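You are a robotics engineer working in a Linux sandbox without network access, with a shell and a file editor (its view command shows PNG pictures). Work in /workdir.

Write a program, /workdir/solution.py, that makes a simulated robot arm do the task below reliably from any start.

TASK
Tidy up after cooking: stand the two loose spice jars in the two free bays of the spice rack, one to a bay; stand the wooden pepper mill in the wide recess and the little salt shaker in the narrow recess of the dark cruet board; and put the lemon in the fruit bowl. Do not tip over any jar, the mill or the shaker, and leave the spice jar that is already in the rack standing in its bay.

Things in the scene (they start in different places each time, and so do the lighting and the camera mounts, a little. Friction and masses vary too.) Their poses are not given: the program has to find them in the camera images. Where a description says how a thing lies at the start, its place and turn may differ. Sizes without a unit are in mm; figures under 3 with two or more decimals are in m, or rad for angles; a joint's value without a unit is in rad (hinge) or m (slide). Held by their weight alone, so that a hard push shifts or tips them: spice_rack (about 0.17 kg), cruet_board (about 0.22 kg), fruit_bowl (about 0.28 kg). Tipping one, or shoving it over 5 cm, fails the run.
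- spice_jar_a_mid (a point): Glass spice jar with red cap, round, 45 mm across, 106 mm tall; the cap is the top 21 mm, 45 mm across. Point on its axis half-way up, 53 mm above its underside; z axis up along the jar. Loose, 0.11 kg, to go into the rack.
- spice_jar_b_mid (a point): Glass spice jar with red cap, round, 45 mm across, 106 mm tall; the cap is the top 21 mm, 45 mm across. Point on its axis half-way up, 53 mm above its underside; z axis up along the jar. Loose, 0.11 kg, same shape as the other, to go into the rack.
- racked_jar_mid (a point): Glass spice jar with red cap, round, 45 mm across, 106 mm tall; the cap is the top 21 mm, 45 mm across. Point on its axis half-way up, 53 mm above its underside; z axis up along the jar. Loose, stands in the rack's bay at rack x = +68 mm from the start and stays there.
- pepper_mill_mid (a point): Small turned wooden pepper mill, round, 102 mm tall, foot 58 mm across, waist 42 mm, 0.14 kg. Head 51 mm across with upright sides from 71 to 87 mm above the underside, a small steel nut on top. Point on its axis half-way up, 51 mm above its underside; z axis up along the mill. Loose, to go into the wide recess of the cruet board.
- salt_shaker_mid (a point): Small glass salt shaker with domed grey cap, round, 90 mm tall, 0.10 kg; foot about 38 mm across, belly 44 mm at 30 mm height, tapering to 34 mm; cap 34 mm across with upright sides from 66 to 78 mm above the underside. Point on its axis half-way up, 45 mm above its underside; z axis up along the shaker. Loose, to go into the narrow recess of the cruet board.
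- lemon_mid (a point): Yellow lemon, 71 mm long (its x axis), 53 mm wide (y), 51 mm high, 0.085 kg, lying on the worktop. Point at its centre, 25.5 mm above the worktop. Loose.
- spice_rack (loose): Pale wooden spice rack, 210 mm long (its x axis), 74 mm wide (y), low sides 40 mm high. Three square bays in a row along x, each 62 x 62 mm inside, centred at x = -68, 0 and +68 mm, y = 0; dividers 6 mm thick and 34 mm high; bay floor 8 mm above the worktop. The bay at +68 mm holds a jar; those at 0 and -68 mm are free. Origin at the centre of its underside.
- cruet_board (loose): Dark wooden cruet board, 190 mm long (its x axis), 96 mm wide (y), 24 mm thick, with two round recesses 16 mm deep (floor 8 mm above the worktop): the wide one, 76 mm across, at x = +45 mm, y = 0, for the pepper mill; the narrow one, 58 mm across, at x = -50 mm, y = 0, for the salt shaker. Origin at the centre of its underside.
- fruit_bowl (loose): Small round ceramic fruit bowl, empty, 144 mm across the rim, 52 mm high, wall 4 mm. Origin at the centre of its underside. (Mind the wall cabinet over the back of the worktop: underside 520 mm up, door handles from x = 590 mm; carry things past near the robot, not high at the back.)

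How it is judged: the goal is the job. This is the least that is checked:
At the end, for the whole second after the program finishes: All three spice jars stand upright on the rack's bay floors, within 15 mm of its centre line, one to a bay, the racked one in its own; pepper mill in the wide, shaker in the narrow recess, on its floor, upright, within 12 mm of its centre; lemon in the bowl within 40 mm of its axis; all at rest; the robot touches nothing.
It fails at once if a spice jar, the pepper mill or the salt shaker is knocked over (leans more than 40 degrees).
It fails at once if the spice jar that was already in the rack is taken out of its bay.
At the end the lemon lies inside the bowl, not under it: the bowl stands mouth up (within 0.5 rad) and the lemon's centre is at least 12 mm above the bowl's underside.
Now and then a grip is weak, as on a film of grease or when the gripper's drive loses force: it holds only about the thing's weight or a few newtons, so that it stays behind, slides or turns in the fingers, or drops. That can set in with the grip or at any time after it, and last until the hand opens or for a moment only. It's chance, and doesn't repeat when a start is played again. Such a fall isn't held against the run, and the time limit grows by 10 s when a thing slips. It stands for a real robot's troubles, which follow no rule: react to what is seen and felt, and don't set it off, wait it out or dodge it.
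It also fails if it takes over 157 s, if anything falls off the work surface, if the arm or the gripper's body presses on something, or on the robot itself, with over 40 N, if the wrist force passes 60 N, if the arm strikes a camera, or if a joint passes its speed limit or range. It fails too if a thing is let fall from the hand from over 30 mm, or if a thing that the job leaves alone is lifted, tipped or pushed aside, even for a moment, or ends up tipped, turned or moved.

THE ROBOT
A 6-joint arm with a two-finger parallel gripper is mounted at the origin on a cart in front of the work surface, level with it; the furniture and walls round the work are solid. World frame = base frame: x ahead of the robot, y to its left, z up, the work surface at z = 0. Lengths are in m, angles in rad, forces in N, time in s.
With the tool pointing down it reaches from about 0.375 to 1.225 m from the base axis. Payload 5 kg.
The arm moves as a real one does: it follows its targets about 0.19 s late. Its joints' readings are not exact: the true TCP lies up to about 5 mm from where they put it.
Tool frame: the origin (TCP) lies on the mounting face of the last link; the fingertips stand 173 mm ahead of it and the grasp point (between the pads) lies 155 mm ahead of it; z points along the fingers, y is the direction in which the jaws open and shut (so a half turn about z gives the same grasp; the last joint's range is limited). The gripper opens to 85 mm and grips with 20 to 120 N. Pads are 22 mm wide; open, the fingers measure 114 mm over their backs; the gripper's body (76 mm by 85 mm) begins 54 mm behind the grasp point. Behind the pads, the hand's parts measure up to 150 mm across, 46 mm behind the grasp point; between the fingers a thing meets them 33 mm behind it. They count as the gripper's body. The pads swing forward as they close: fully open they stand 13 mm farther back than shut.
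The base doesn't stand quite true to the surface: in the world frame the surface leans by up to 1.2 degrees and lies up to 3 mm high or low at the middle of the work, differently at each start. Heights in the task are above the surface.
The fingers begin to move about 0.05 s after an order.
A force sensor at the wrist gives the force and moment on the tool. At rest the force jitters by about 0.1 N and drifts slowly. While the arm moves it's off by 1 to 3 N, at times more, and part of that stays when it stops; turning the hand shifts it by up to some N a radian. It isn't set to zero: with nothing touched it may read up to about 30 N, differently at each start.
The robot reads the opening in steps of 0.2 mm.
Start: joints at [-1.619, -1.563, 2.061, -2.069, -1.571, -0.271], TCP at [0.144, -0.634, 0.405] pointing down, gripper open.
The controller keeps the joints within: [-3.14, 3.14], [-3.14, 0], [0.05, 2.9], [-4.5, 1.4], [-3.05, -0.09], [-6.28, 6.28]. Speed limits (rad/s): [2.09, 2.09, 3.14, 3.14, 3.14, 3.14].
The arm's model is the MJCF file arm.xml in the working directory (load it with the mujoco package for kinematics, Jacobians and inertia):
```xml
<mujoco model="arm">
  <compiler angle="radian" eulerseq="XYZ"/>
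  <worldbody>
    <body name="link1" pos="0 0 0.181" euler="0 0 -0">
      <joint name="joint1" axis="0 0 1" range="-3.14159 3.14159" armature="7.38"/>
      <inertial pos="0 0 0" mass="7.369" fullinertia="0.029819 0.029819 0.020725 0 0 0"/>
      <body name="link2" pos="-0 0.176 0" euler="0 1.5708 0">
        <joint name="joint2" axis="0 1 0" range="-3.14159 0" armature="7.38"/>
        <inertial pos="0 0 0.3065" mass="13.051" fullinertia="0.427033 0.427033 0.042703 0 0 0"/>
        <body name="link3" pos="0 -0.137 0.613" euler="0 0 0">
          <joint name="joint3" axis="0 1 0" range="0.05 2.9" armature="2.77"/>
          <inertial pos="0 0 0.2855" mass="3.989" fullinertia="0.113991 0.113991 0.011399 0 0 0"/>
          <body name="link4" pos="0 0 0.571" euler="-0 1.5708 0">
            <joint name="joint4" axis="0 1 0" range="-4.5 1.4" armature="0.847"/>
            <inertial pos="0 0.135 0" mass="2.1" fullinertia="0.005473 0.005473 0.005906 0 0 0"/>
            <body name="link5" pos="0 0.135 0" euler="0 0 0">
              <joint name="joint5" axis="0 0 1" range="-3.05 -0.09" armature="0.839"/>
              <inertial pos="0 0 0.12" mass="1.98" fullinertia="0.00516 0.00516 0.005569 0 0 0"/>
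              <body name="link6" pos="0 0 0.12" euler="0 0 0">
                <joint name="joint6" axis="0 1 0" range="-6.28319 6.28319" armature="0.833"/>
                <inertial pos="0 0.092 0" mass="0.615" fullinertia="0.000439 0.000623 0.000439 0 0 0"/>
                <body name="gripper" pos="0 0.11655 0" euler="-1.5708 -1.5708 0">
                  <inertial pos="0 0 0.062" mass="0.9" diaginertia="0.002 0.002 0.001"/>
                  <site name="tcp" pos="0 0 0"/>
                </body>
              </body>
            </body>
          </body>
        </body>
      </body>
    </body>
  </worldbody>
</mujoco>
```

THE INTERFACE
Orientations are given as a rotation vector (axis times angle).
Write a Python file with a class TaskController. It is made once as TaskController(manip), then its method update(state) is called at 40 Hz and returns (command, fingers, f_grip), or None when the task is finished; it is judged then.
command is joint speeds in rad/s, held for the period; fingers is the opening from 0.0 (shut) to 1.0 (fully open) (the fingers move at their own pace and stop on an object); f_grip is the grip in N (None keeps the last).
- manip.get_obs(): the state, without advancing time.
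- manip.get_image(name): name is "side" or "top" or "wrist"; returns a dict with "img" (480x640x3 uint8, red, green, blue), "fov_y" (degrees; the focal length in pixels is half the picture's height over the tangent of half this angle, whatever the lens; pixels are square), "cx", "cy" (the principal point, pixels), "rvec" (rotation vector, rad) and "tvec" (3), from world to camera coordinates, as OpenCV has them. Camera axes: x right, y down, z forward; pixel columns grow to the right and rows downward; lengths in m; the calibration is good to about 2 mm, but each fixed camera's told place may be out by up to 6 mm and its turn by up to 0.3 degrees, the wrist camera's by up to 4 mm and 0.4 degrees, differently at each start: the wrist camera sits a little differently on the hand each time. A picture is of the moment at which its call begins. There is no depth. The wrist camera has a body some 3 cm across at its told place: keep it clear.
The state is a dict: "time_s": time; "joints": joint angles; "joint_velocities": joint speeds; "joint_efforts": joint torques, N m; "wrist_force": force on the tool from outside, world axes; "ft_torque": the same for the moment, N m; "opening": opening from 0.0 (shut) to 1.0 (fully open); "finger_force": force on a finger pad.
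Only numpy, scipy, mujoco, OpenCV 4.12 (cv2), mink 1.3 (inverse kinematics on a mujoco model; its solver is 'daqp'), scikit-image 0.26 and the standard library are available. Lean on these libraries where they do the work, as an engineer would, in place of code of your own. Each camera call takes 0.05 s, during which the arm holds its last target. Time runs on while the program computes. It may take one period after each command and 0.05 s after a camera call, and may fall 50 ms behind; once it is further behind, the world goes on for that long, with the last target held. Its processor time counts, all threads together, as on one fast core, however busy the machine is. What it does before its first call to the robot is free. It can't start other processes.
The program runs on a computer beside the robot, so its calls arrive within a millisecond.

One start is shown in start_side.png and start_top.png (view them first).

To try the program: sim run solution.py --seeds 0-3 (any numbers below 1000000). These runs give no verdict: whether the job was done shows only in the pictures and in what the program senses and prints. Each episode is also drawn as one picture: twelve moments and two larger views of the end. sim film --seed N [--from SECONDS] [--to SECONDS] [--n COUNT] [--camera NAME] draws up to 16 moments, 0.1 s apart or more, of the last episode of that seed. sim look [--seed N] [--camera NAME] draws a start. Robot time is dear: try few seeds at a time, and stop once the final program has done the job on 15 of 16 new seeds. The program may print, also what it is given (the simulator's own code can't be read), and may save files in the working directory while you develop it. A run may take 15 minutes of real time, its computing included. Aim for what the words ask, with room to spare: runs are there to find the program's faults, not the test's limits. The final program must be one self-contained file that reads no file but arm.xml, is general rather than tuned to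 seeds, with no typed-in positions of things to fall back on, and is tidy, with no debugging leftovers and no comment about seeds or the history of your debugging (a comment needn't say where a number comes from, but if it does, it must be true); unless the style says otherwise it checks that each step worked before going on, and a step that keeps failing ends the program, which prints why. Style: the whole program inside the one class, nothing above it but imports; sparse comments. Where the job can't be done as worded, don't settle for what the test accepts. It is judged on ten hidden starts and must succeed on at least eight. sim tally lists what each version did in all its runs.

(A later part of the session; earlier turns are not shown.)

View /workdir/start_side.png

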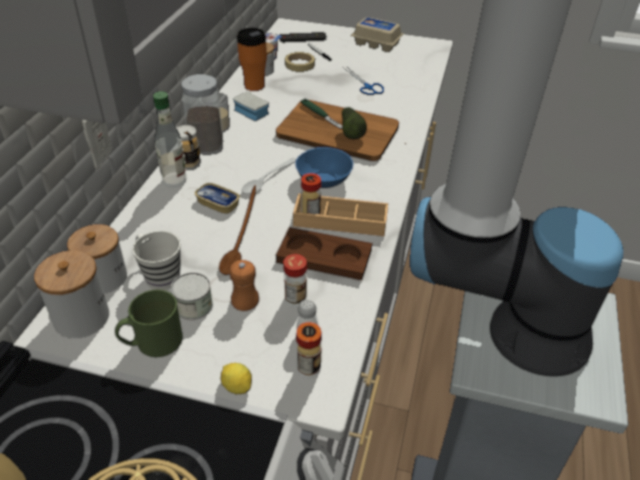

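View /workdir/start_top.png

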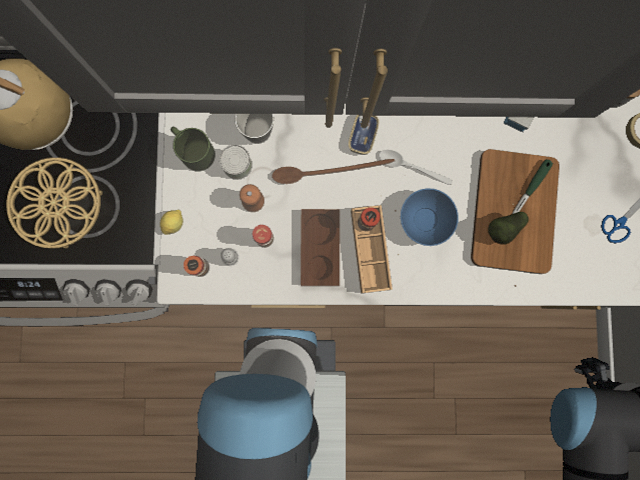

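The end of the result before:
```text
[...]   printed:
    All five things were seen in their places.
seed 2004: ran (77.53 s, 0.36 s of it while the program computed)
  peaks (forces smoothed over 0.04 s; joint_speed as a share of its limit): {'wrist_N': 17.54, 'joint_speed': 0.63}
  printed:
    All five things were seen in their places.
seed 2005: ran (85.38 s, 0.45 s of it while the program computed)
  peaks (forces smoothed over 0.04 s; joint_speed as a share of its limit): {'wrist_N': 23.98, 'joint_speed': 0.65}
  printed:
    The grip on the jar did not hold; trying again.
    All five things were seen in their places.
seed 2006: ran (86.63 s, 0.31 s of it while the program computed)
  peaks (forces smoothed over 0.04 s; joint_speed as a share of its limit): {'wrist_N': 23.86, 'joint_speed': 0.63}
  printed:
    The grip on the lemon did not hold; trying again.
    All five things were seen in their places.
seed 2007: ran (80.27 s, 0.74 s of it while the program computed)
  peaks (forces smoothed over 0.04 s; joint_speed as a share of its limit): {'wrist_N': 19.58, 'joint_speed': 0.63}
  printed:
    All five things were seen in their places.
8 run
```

```bash
cd /workdir; sim run solution.py --seeds 2008-2015 > f2.txt; grep -v drawn f2.txt; python - <<'E'
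import cv2,numpy as np
for n in (1,2):
    fs=[l.split()[-1] for l in open(f'f{n}.txt') if 'drawn' in l]
    o=[]
    for f in fs:
        i=cv2.imread(f);o.append(np.hstack([cv2.resize(i[450+30:675-30,900+60:1200-60],None,fx=2,fy=2,interpolation=cv2.INTER_CUBIC),cv2.resize(i[675+100:675+300,730:1090],(594,330),interpolation=cv2.INTER_CUBIC)]))
    cv2.imwrite(f'e{n}.png',np.vstack([np.hstack(o[k:k+2]) for k in range(0,8,2)]))
E
```

View /workdir/e1.png

View /workdir/e2.png

```text
seed 2008: ran (77.68 s, 0.62 s of it while the program computed)
  peaks (forces smoothed over 0.04 s; joint_speed as a share of its limit): {'wrist_N': 19.42, 'joint_speed': 0.63}
  printed:
    All five things were seen in their places.
seed 2009: ran (77.66 s, 0.53 s of it while the program computed)
  peaks (forces smoothed over 0.04 s; joint_speed as a share of its limit): {'wrist_N': 15.57, 'joint_speed': 0.63}
  printed:
    All five things were seen in their places.
seed 2010: ran (85.13 s, 0.5 s of it while the program computed)
  peaks (forces smoothed over 0.04 s; joint_speed as a share of its limit): {'wrist_N': 24.89, 'joint_speed': 0.63}
  printed:
    The grip on the shaker did not hold; trying again.
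    All five things were seen in their places.
seed 2011: ran (77.54 s, 0.39 s of it while the program computed)
  peaks (forces smoothed over 0.04 s; joint_speed as a share of its limit): {'wrist_N': 16.68, 'joint_speed': 0.63}
  printed:
    All five things were seen in their places.
seed 2012: ran (76.83 s, 0.41 s of it while the program computed)
  peaks (forces smoothed over 0.04 s; joint_speed as a share of its limit): {'wrist_N': 20.82, 'joint_speed': 0.63}
  printed:
    All five things were seen in their places.
seed 2013: ran (85.98 s, 0.75 s of it while the program computed)
  peaks (forces smoothed over 0.04 s; joint_speed as a share of its limit): {'wrist_N': 26.45, 'joint_speed': 0.63}
  printed:
    The grip on the jar did not hold; trying again.
    All five things were seen in their places.
seed 2014: ran (78.42 s, 0.42 s of it while the program computed)
  peaks (forces smoothed over 0.04 s; joint_speed as a share of its limit): {'wrist_N': 22.64, 'joint_speed': 0.63}
  printed:
    All five things were seen in their places.
seed 2015: ran (78.77 s, 0.44 s of it while the program computed)
  peaks (forces smoothed over 0.04 s; joint_speed as a share of its limit): {'wrist_N': 17.52, 'joint_speed': 0.63}
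  printed:
    All five things were seen in their places.
8 run
```

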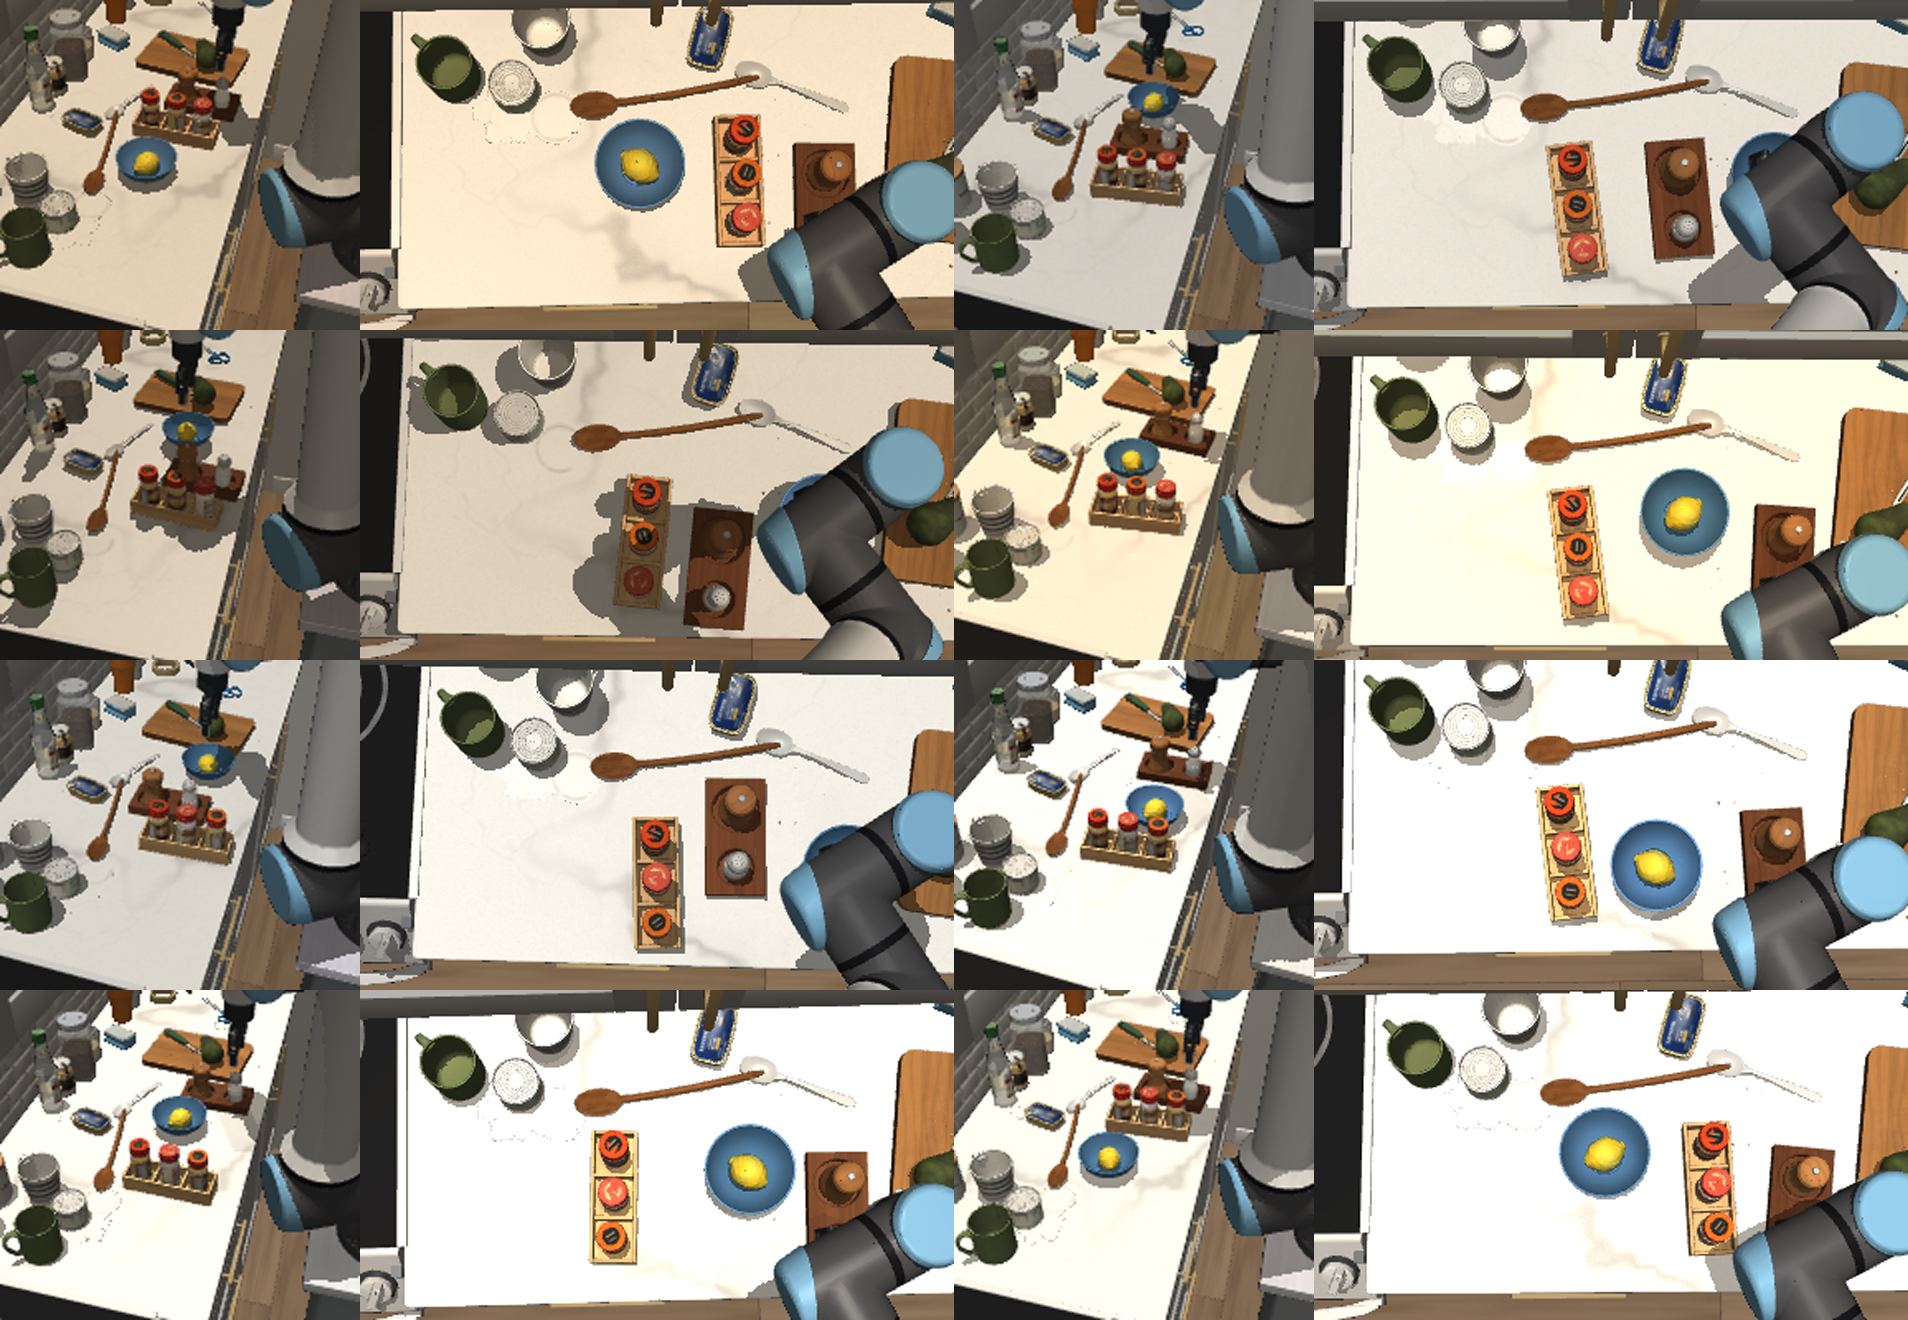

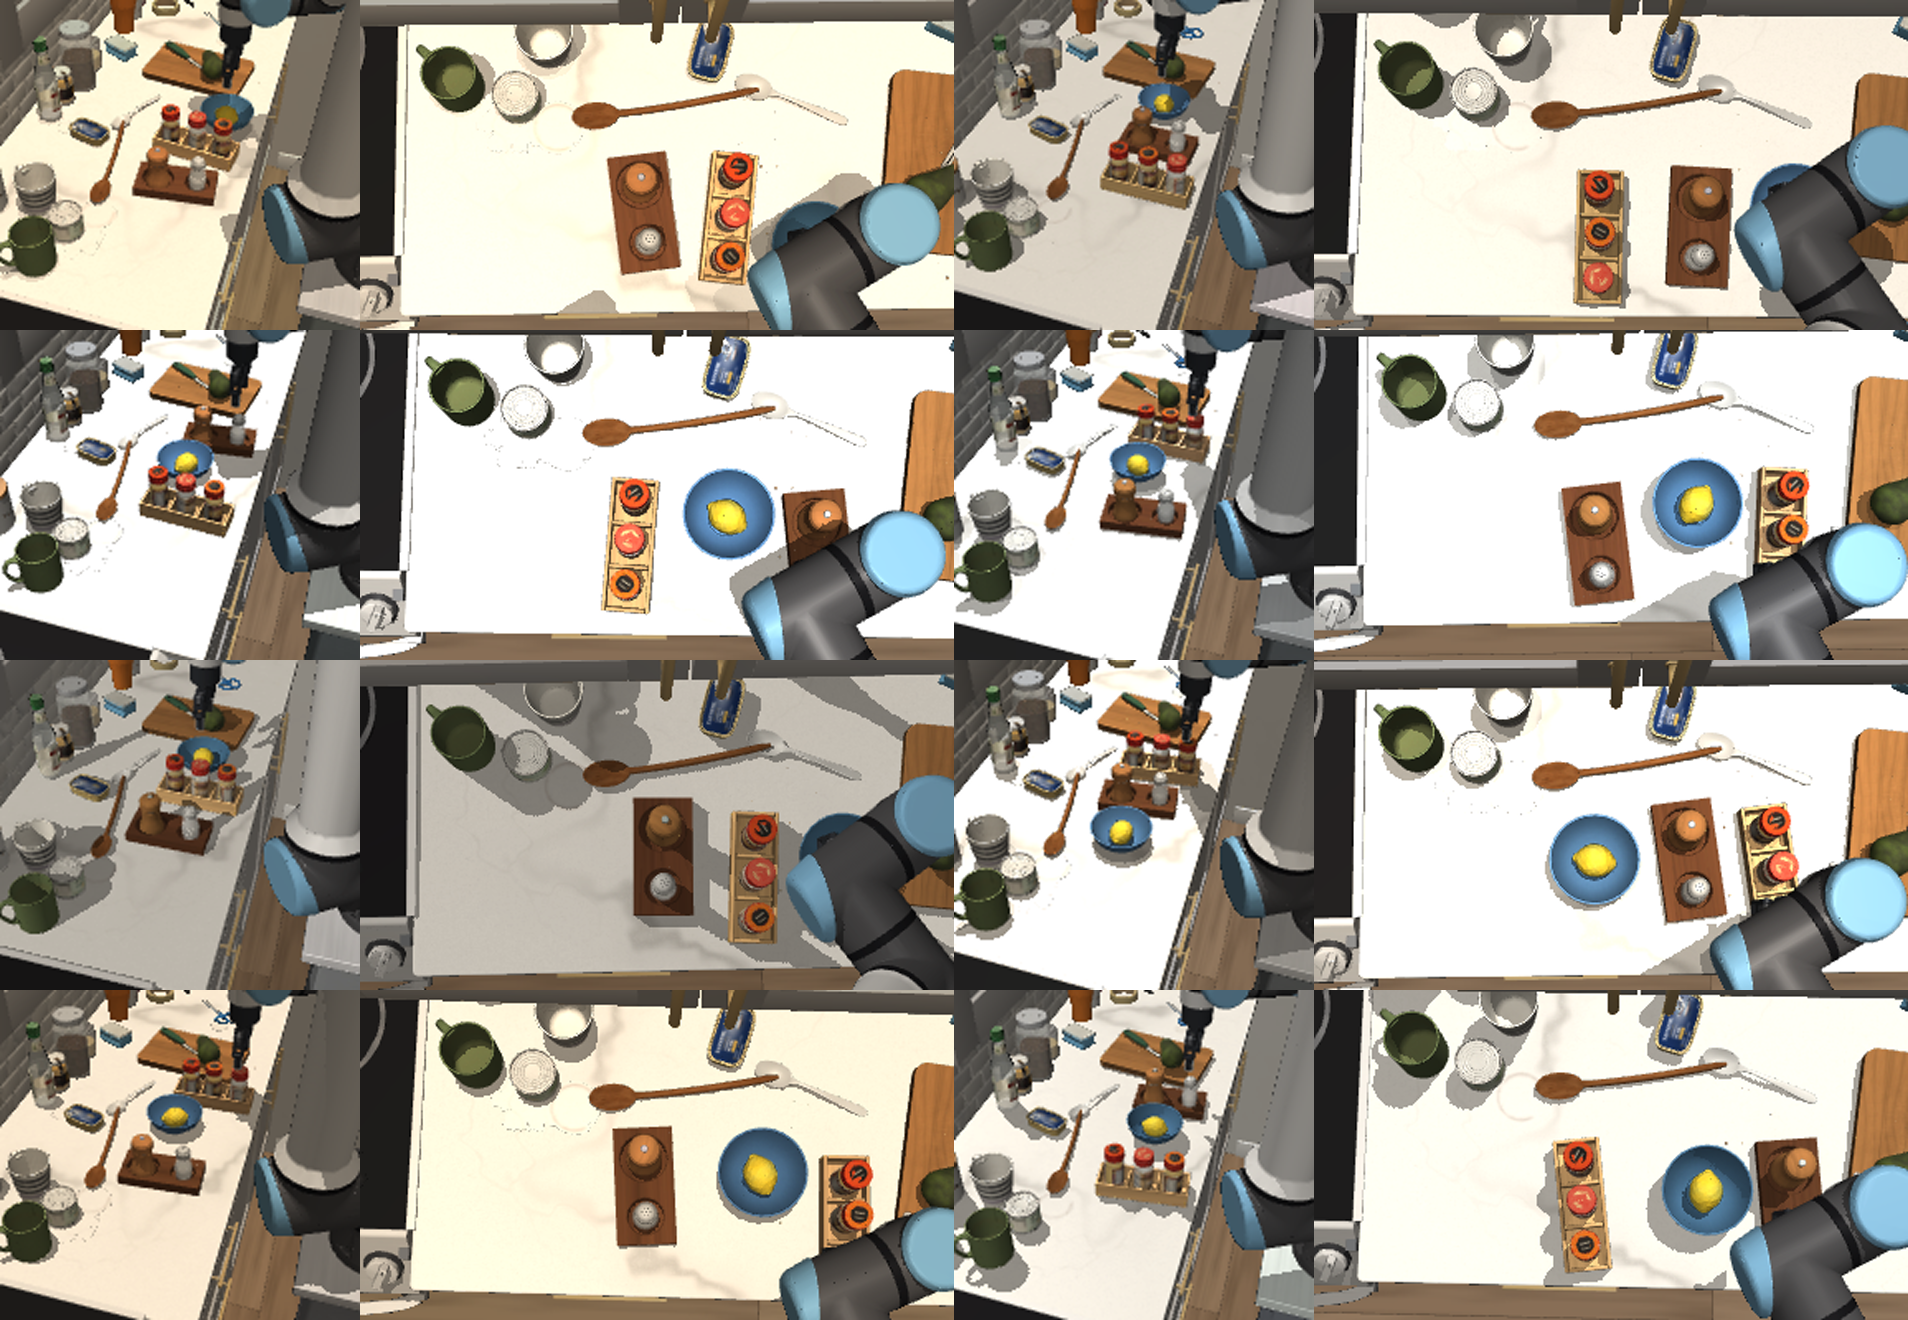

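```bash
cd /workdir; sim tally; md5sum solution.py; grep -n -i -e note -e seed -e debug -e pickle -e 'open(' solution.py; mkdir -p dev; for f in *.py *.txt *.sh m.png m2.png o?.png e?.png data; do [ "$f" != solution.py ] && mv "$f" dev/; done; rm -rf __pycache__; ls
```

```text
version 1, grab.py: 8 runs, on seeds 0-7; peak wrist force 0 N, highest fall 0 mm, largest shift of a thing to be left alone 0 mm
version 2, survey.py: 4 runs, on seeds 0,2,4,6; peak wrist force 2 N, highest fall 0 mm, largest shift of a thing to be left alone 0 mm
version 3, dev.py: 2 runs, on seeds 0-1; peak wrist force 65 N, highest fall 0 mm, largest shift of a thing to be left alone 59 mm
version 4, dev.py: 6 runs, on seeds 1-6; peak wrist force 24 N, highest fall 0 mm, largest shift of a thing to be left alone 0 mm
version 5, dev.py: 8 runs, on seeds 7-14; peak wrist force 29 N, highest fall 0 mm, largest shift of a thing to be left alone 0 mm
version 6, i1.py: 1 runs, on seeds 115; peak wrist force 25 N, highest fall 6 mm, largest shift of a thing to be left alone 0 mm
version 7, i2.py: 1 runs, on seeds 111; peak wrist force 21 N, highest fall 4 mm, largest shift of a thing to be left alone 0 mm
version 8, i3.py: 1 runs, on seeds 117; peak wrist force 29 N, highest fall 2 mm, largest shift of a thing to be left alone 0 mm
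version 9, solution.py as it stands: 16 runs, on seeds 2000-2015; peak wrist force 26 N, highest fall 0 mm, largest shift of a thing to be left alone 0 mm
3423c7285c47410df6cc6256108e1cda  solution.py
arm.xml
dev
pics
solution.py
start_side.png
start_top.png
```

```bash
cd /workdir; sim film --seed 0 --from 0 --to 64.5 --n 2 --camera top; sim film --seed 0 --from 0 --to 64.5 --n 2 --camera side; python - <<'E'
import cv2,numpy as np
o=[]
for f in ('pics/film_14_0.png','pics/film_14_1.png'):
    i=cv2.imread(f);a=i[:225,:300];b=i[450:675,900:]
    o.append(np.hstack([cv2.resize(k,None,fx=2.1,fy=2.1,interpolation=cv2.INTER_CUBIC) for k in (a,b,cv2.absdiff(a,b)*2)]))
cv2.imwrite('dev/m.png',np.vstack(o))
E
```

View /workdir/dev/m.png

View /workdir/pics/film_14_1.png

```text
picture: /workdir/pics/part_2_0.png
picture: /workdir/pics/part_3_0.png
```

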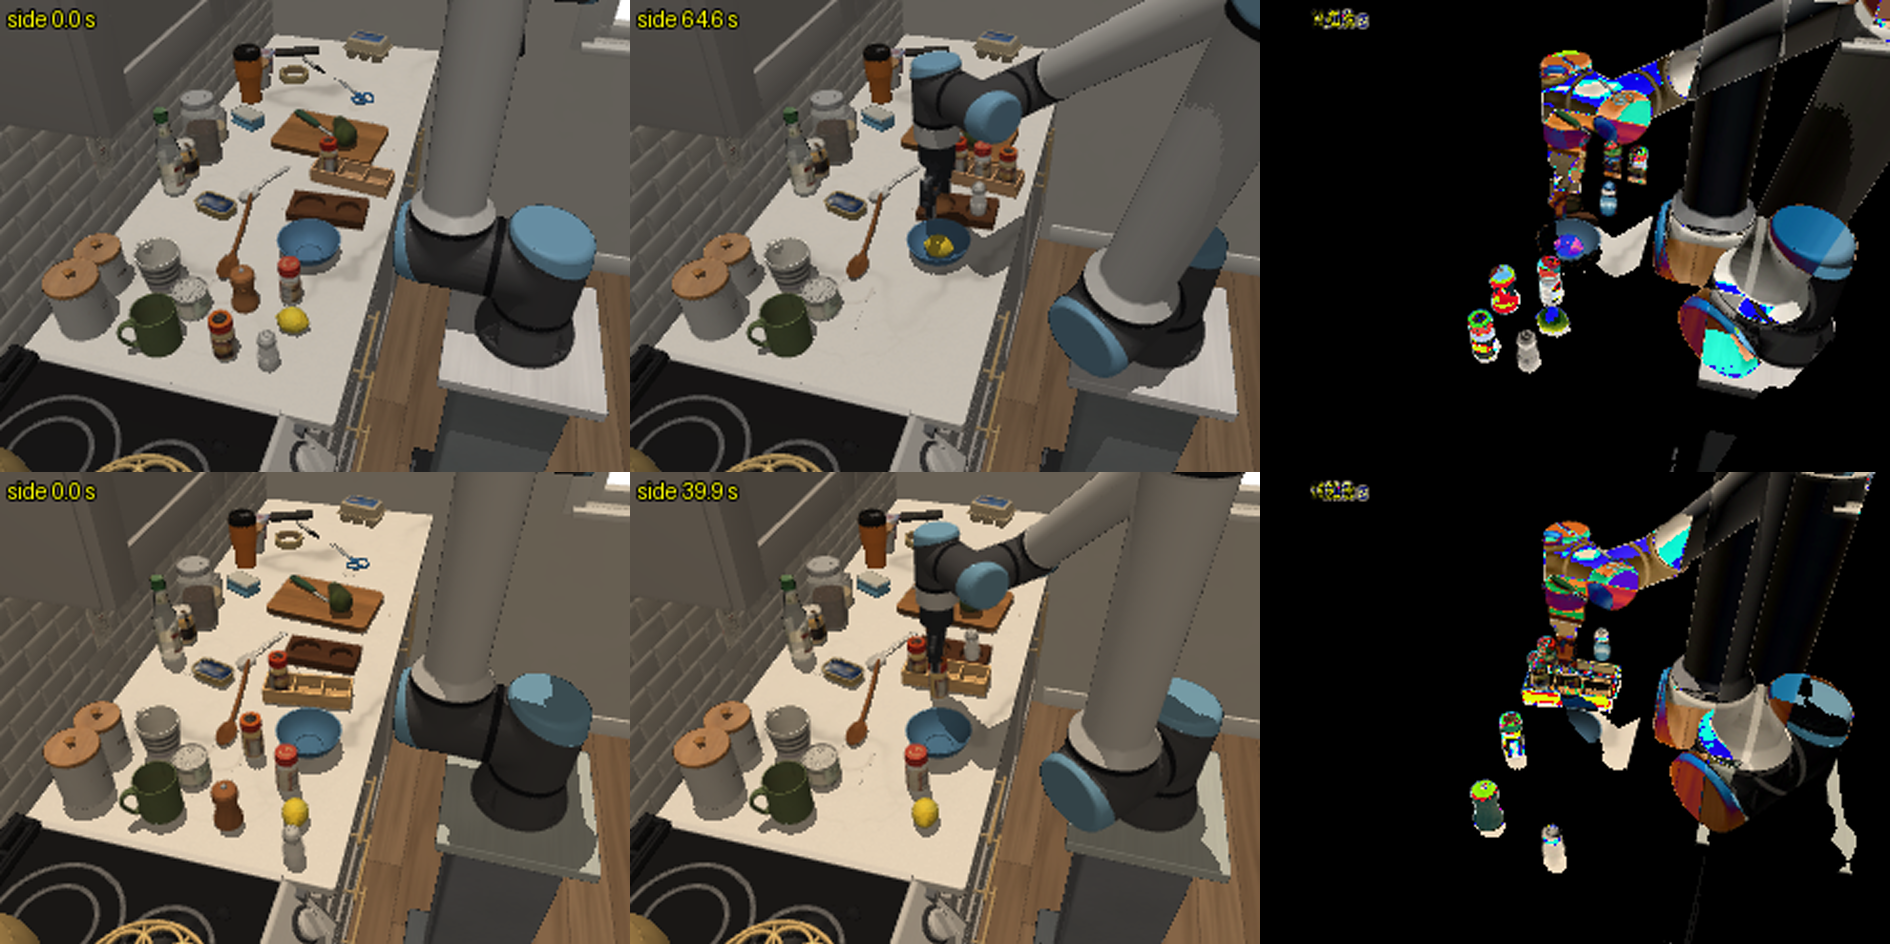

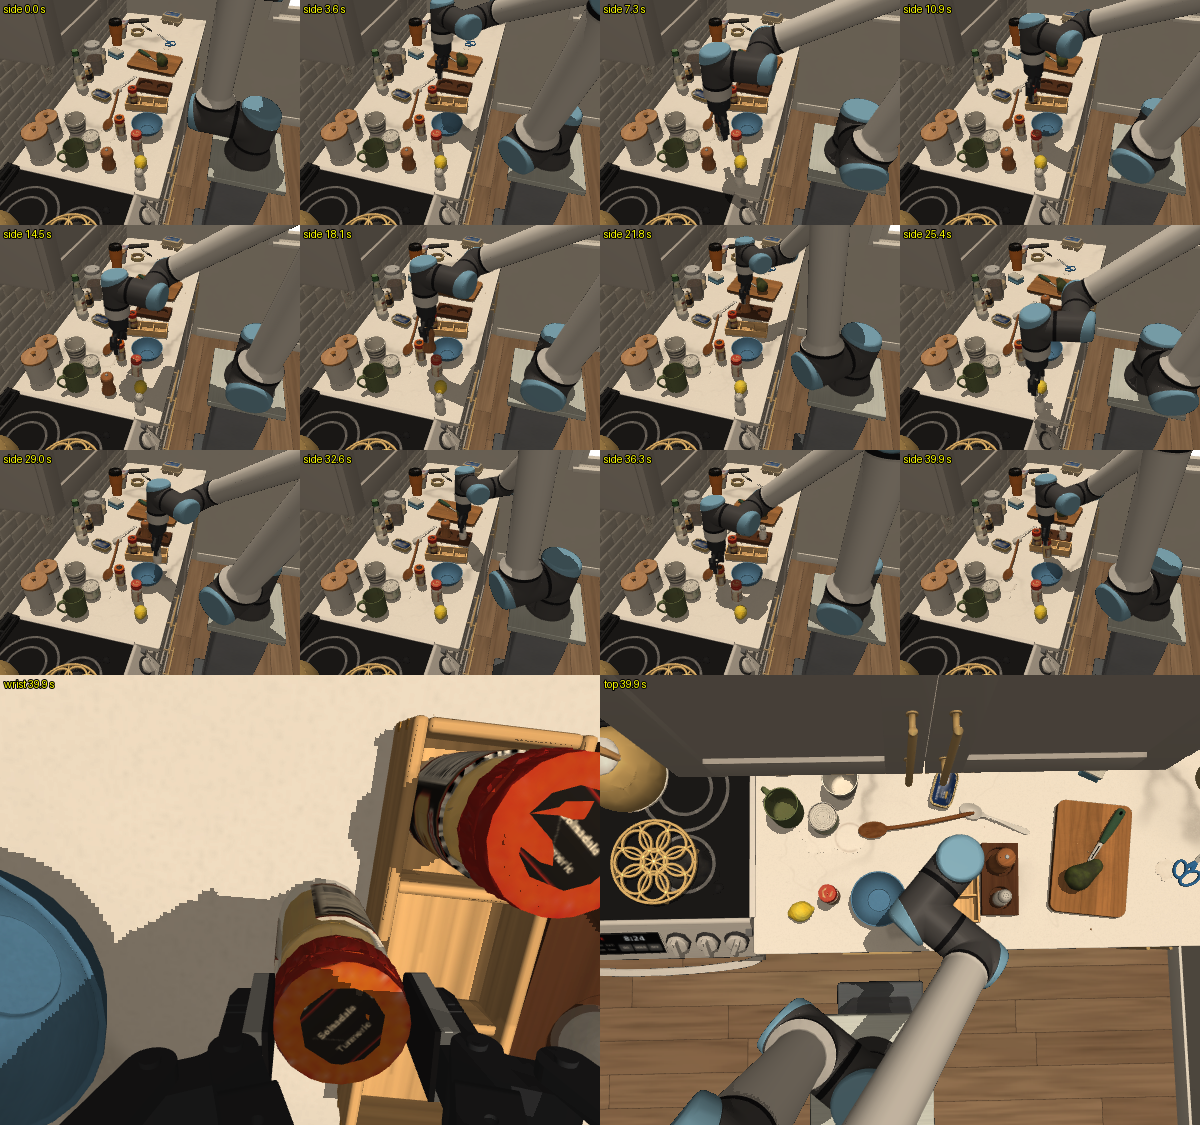

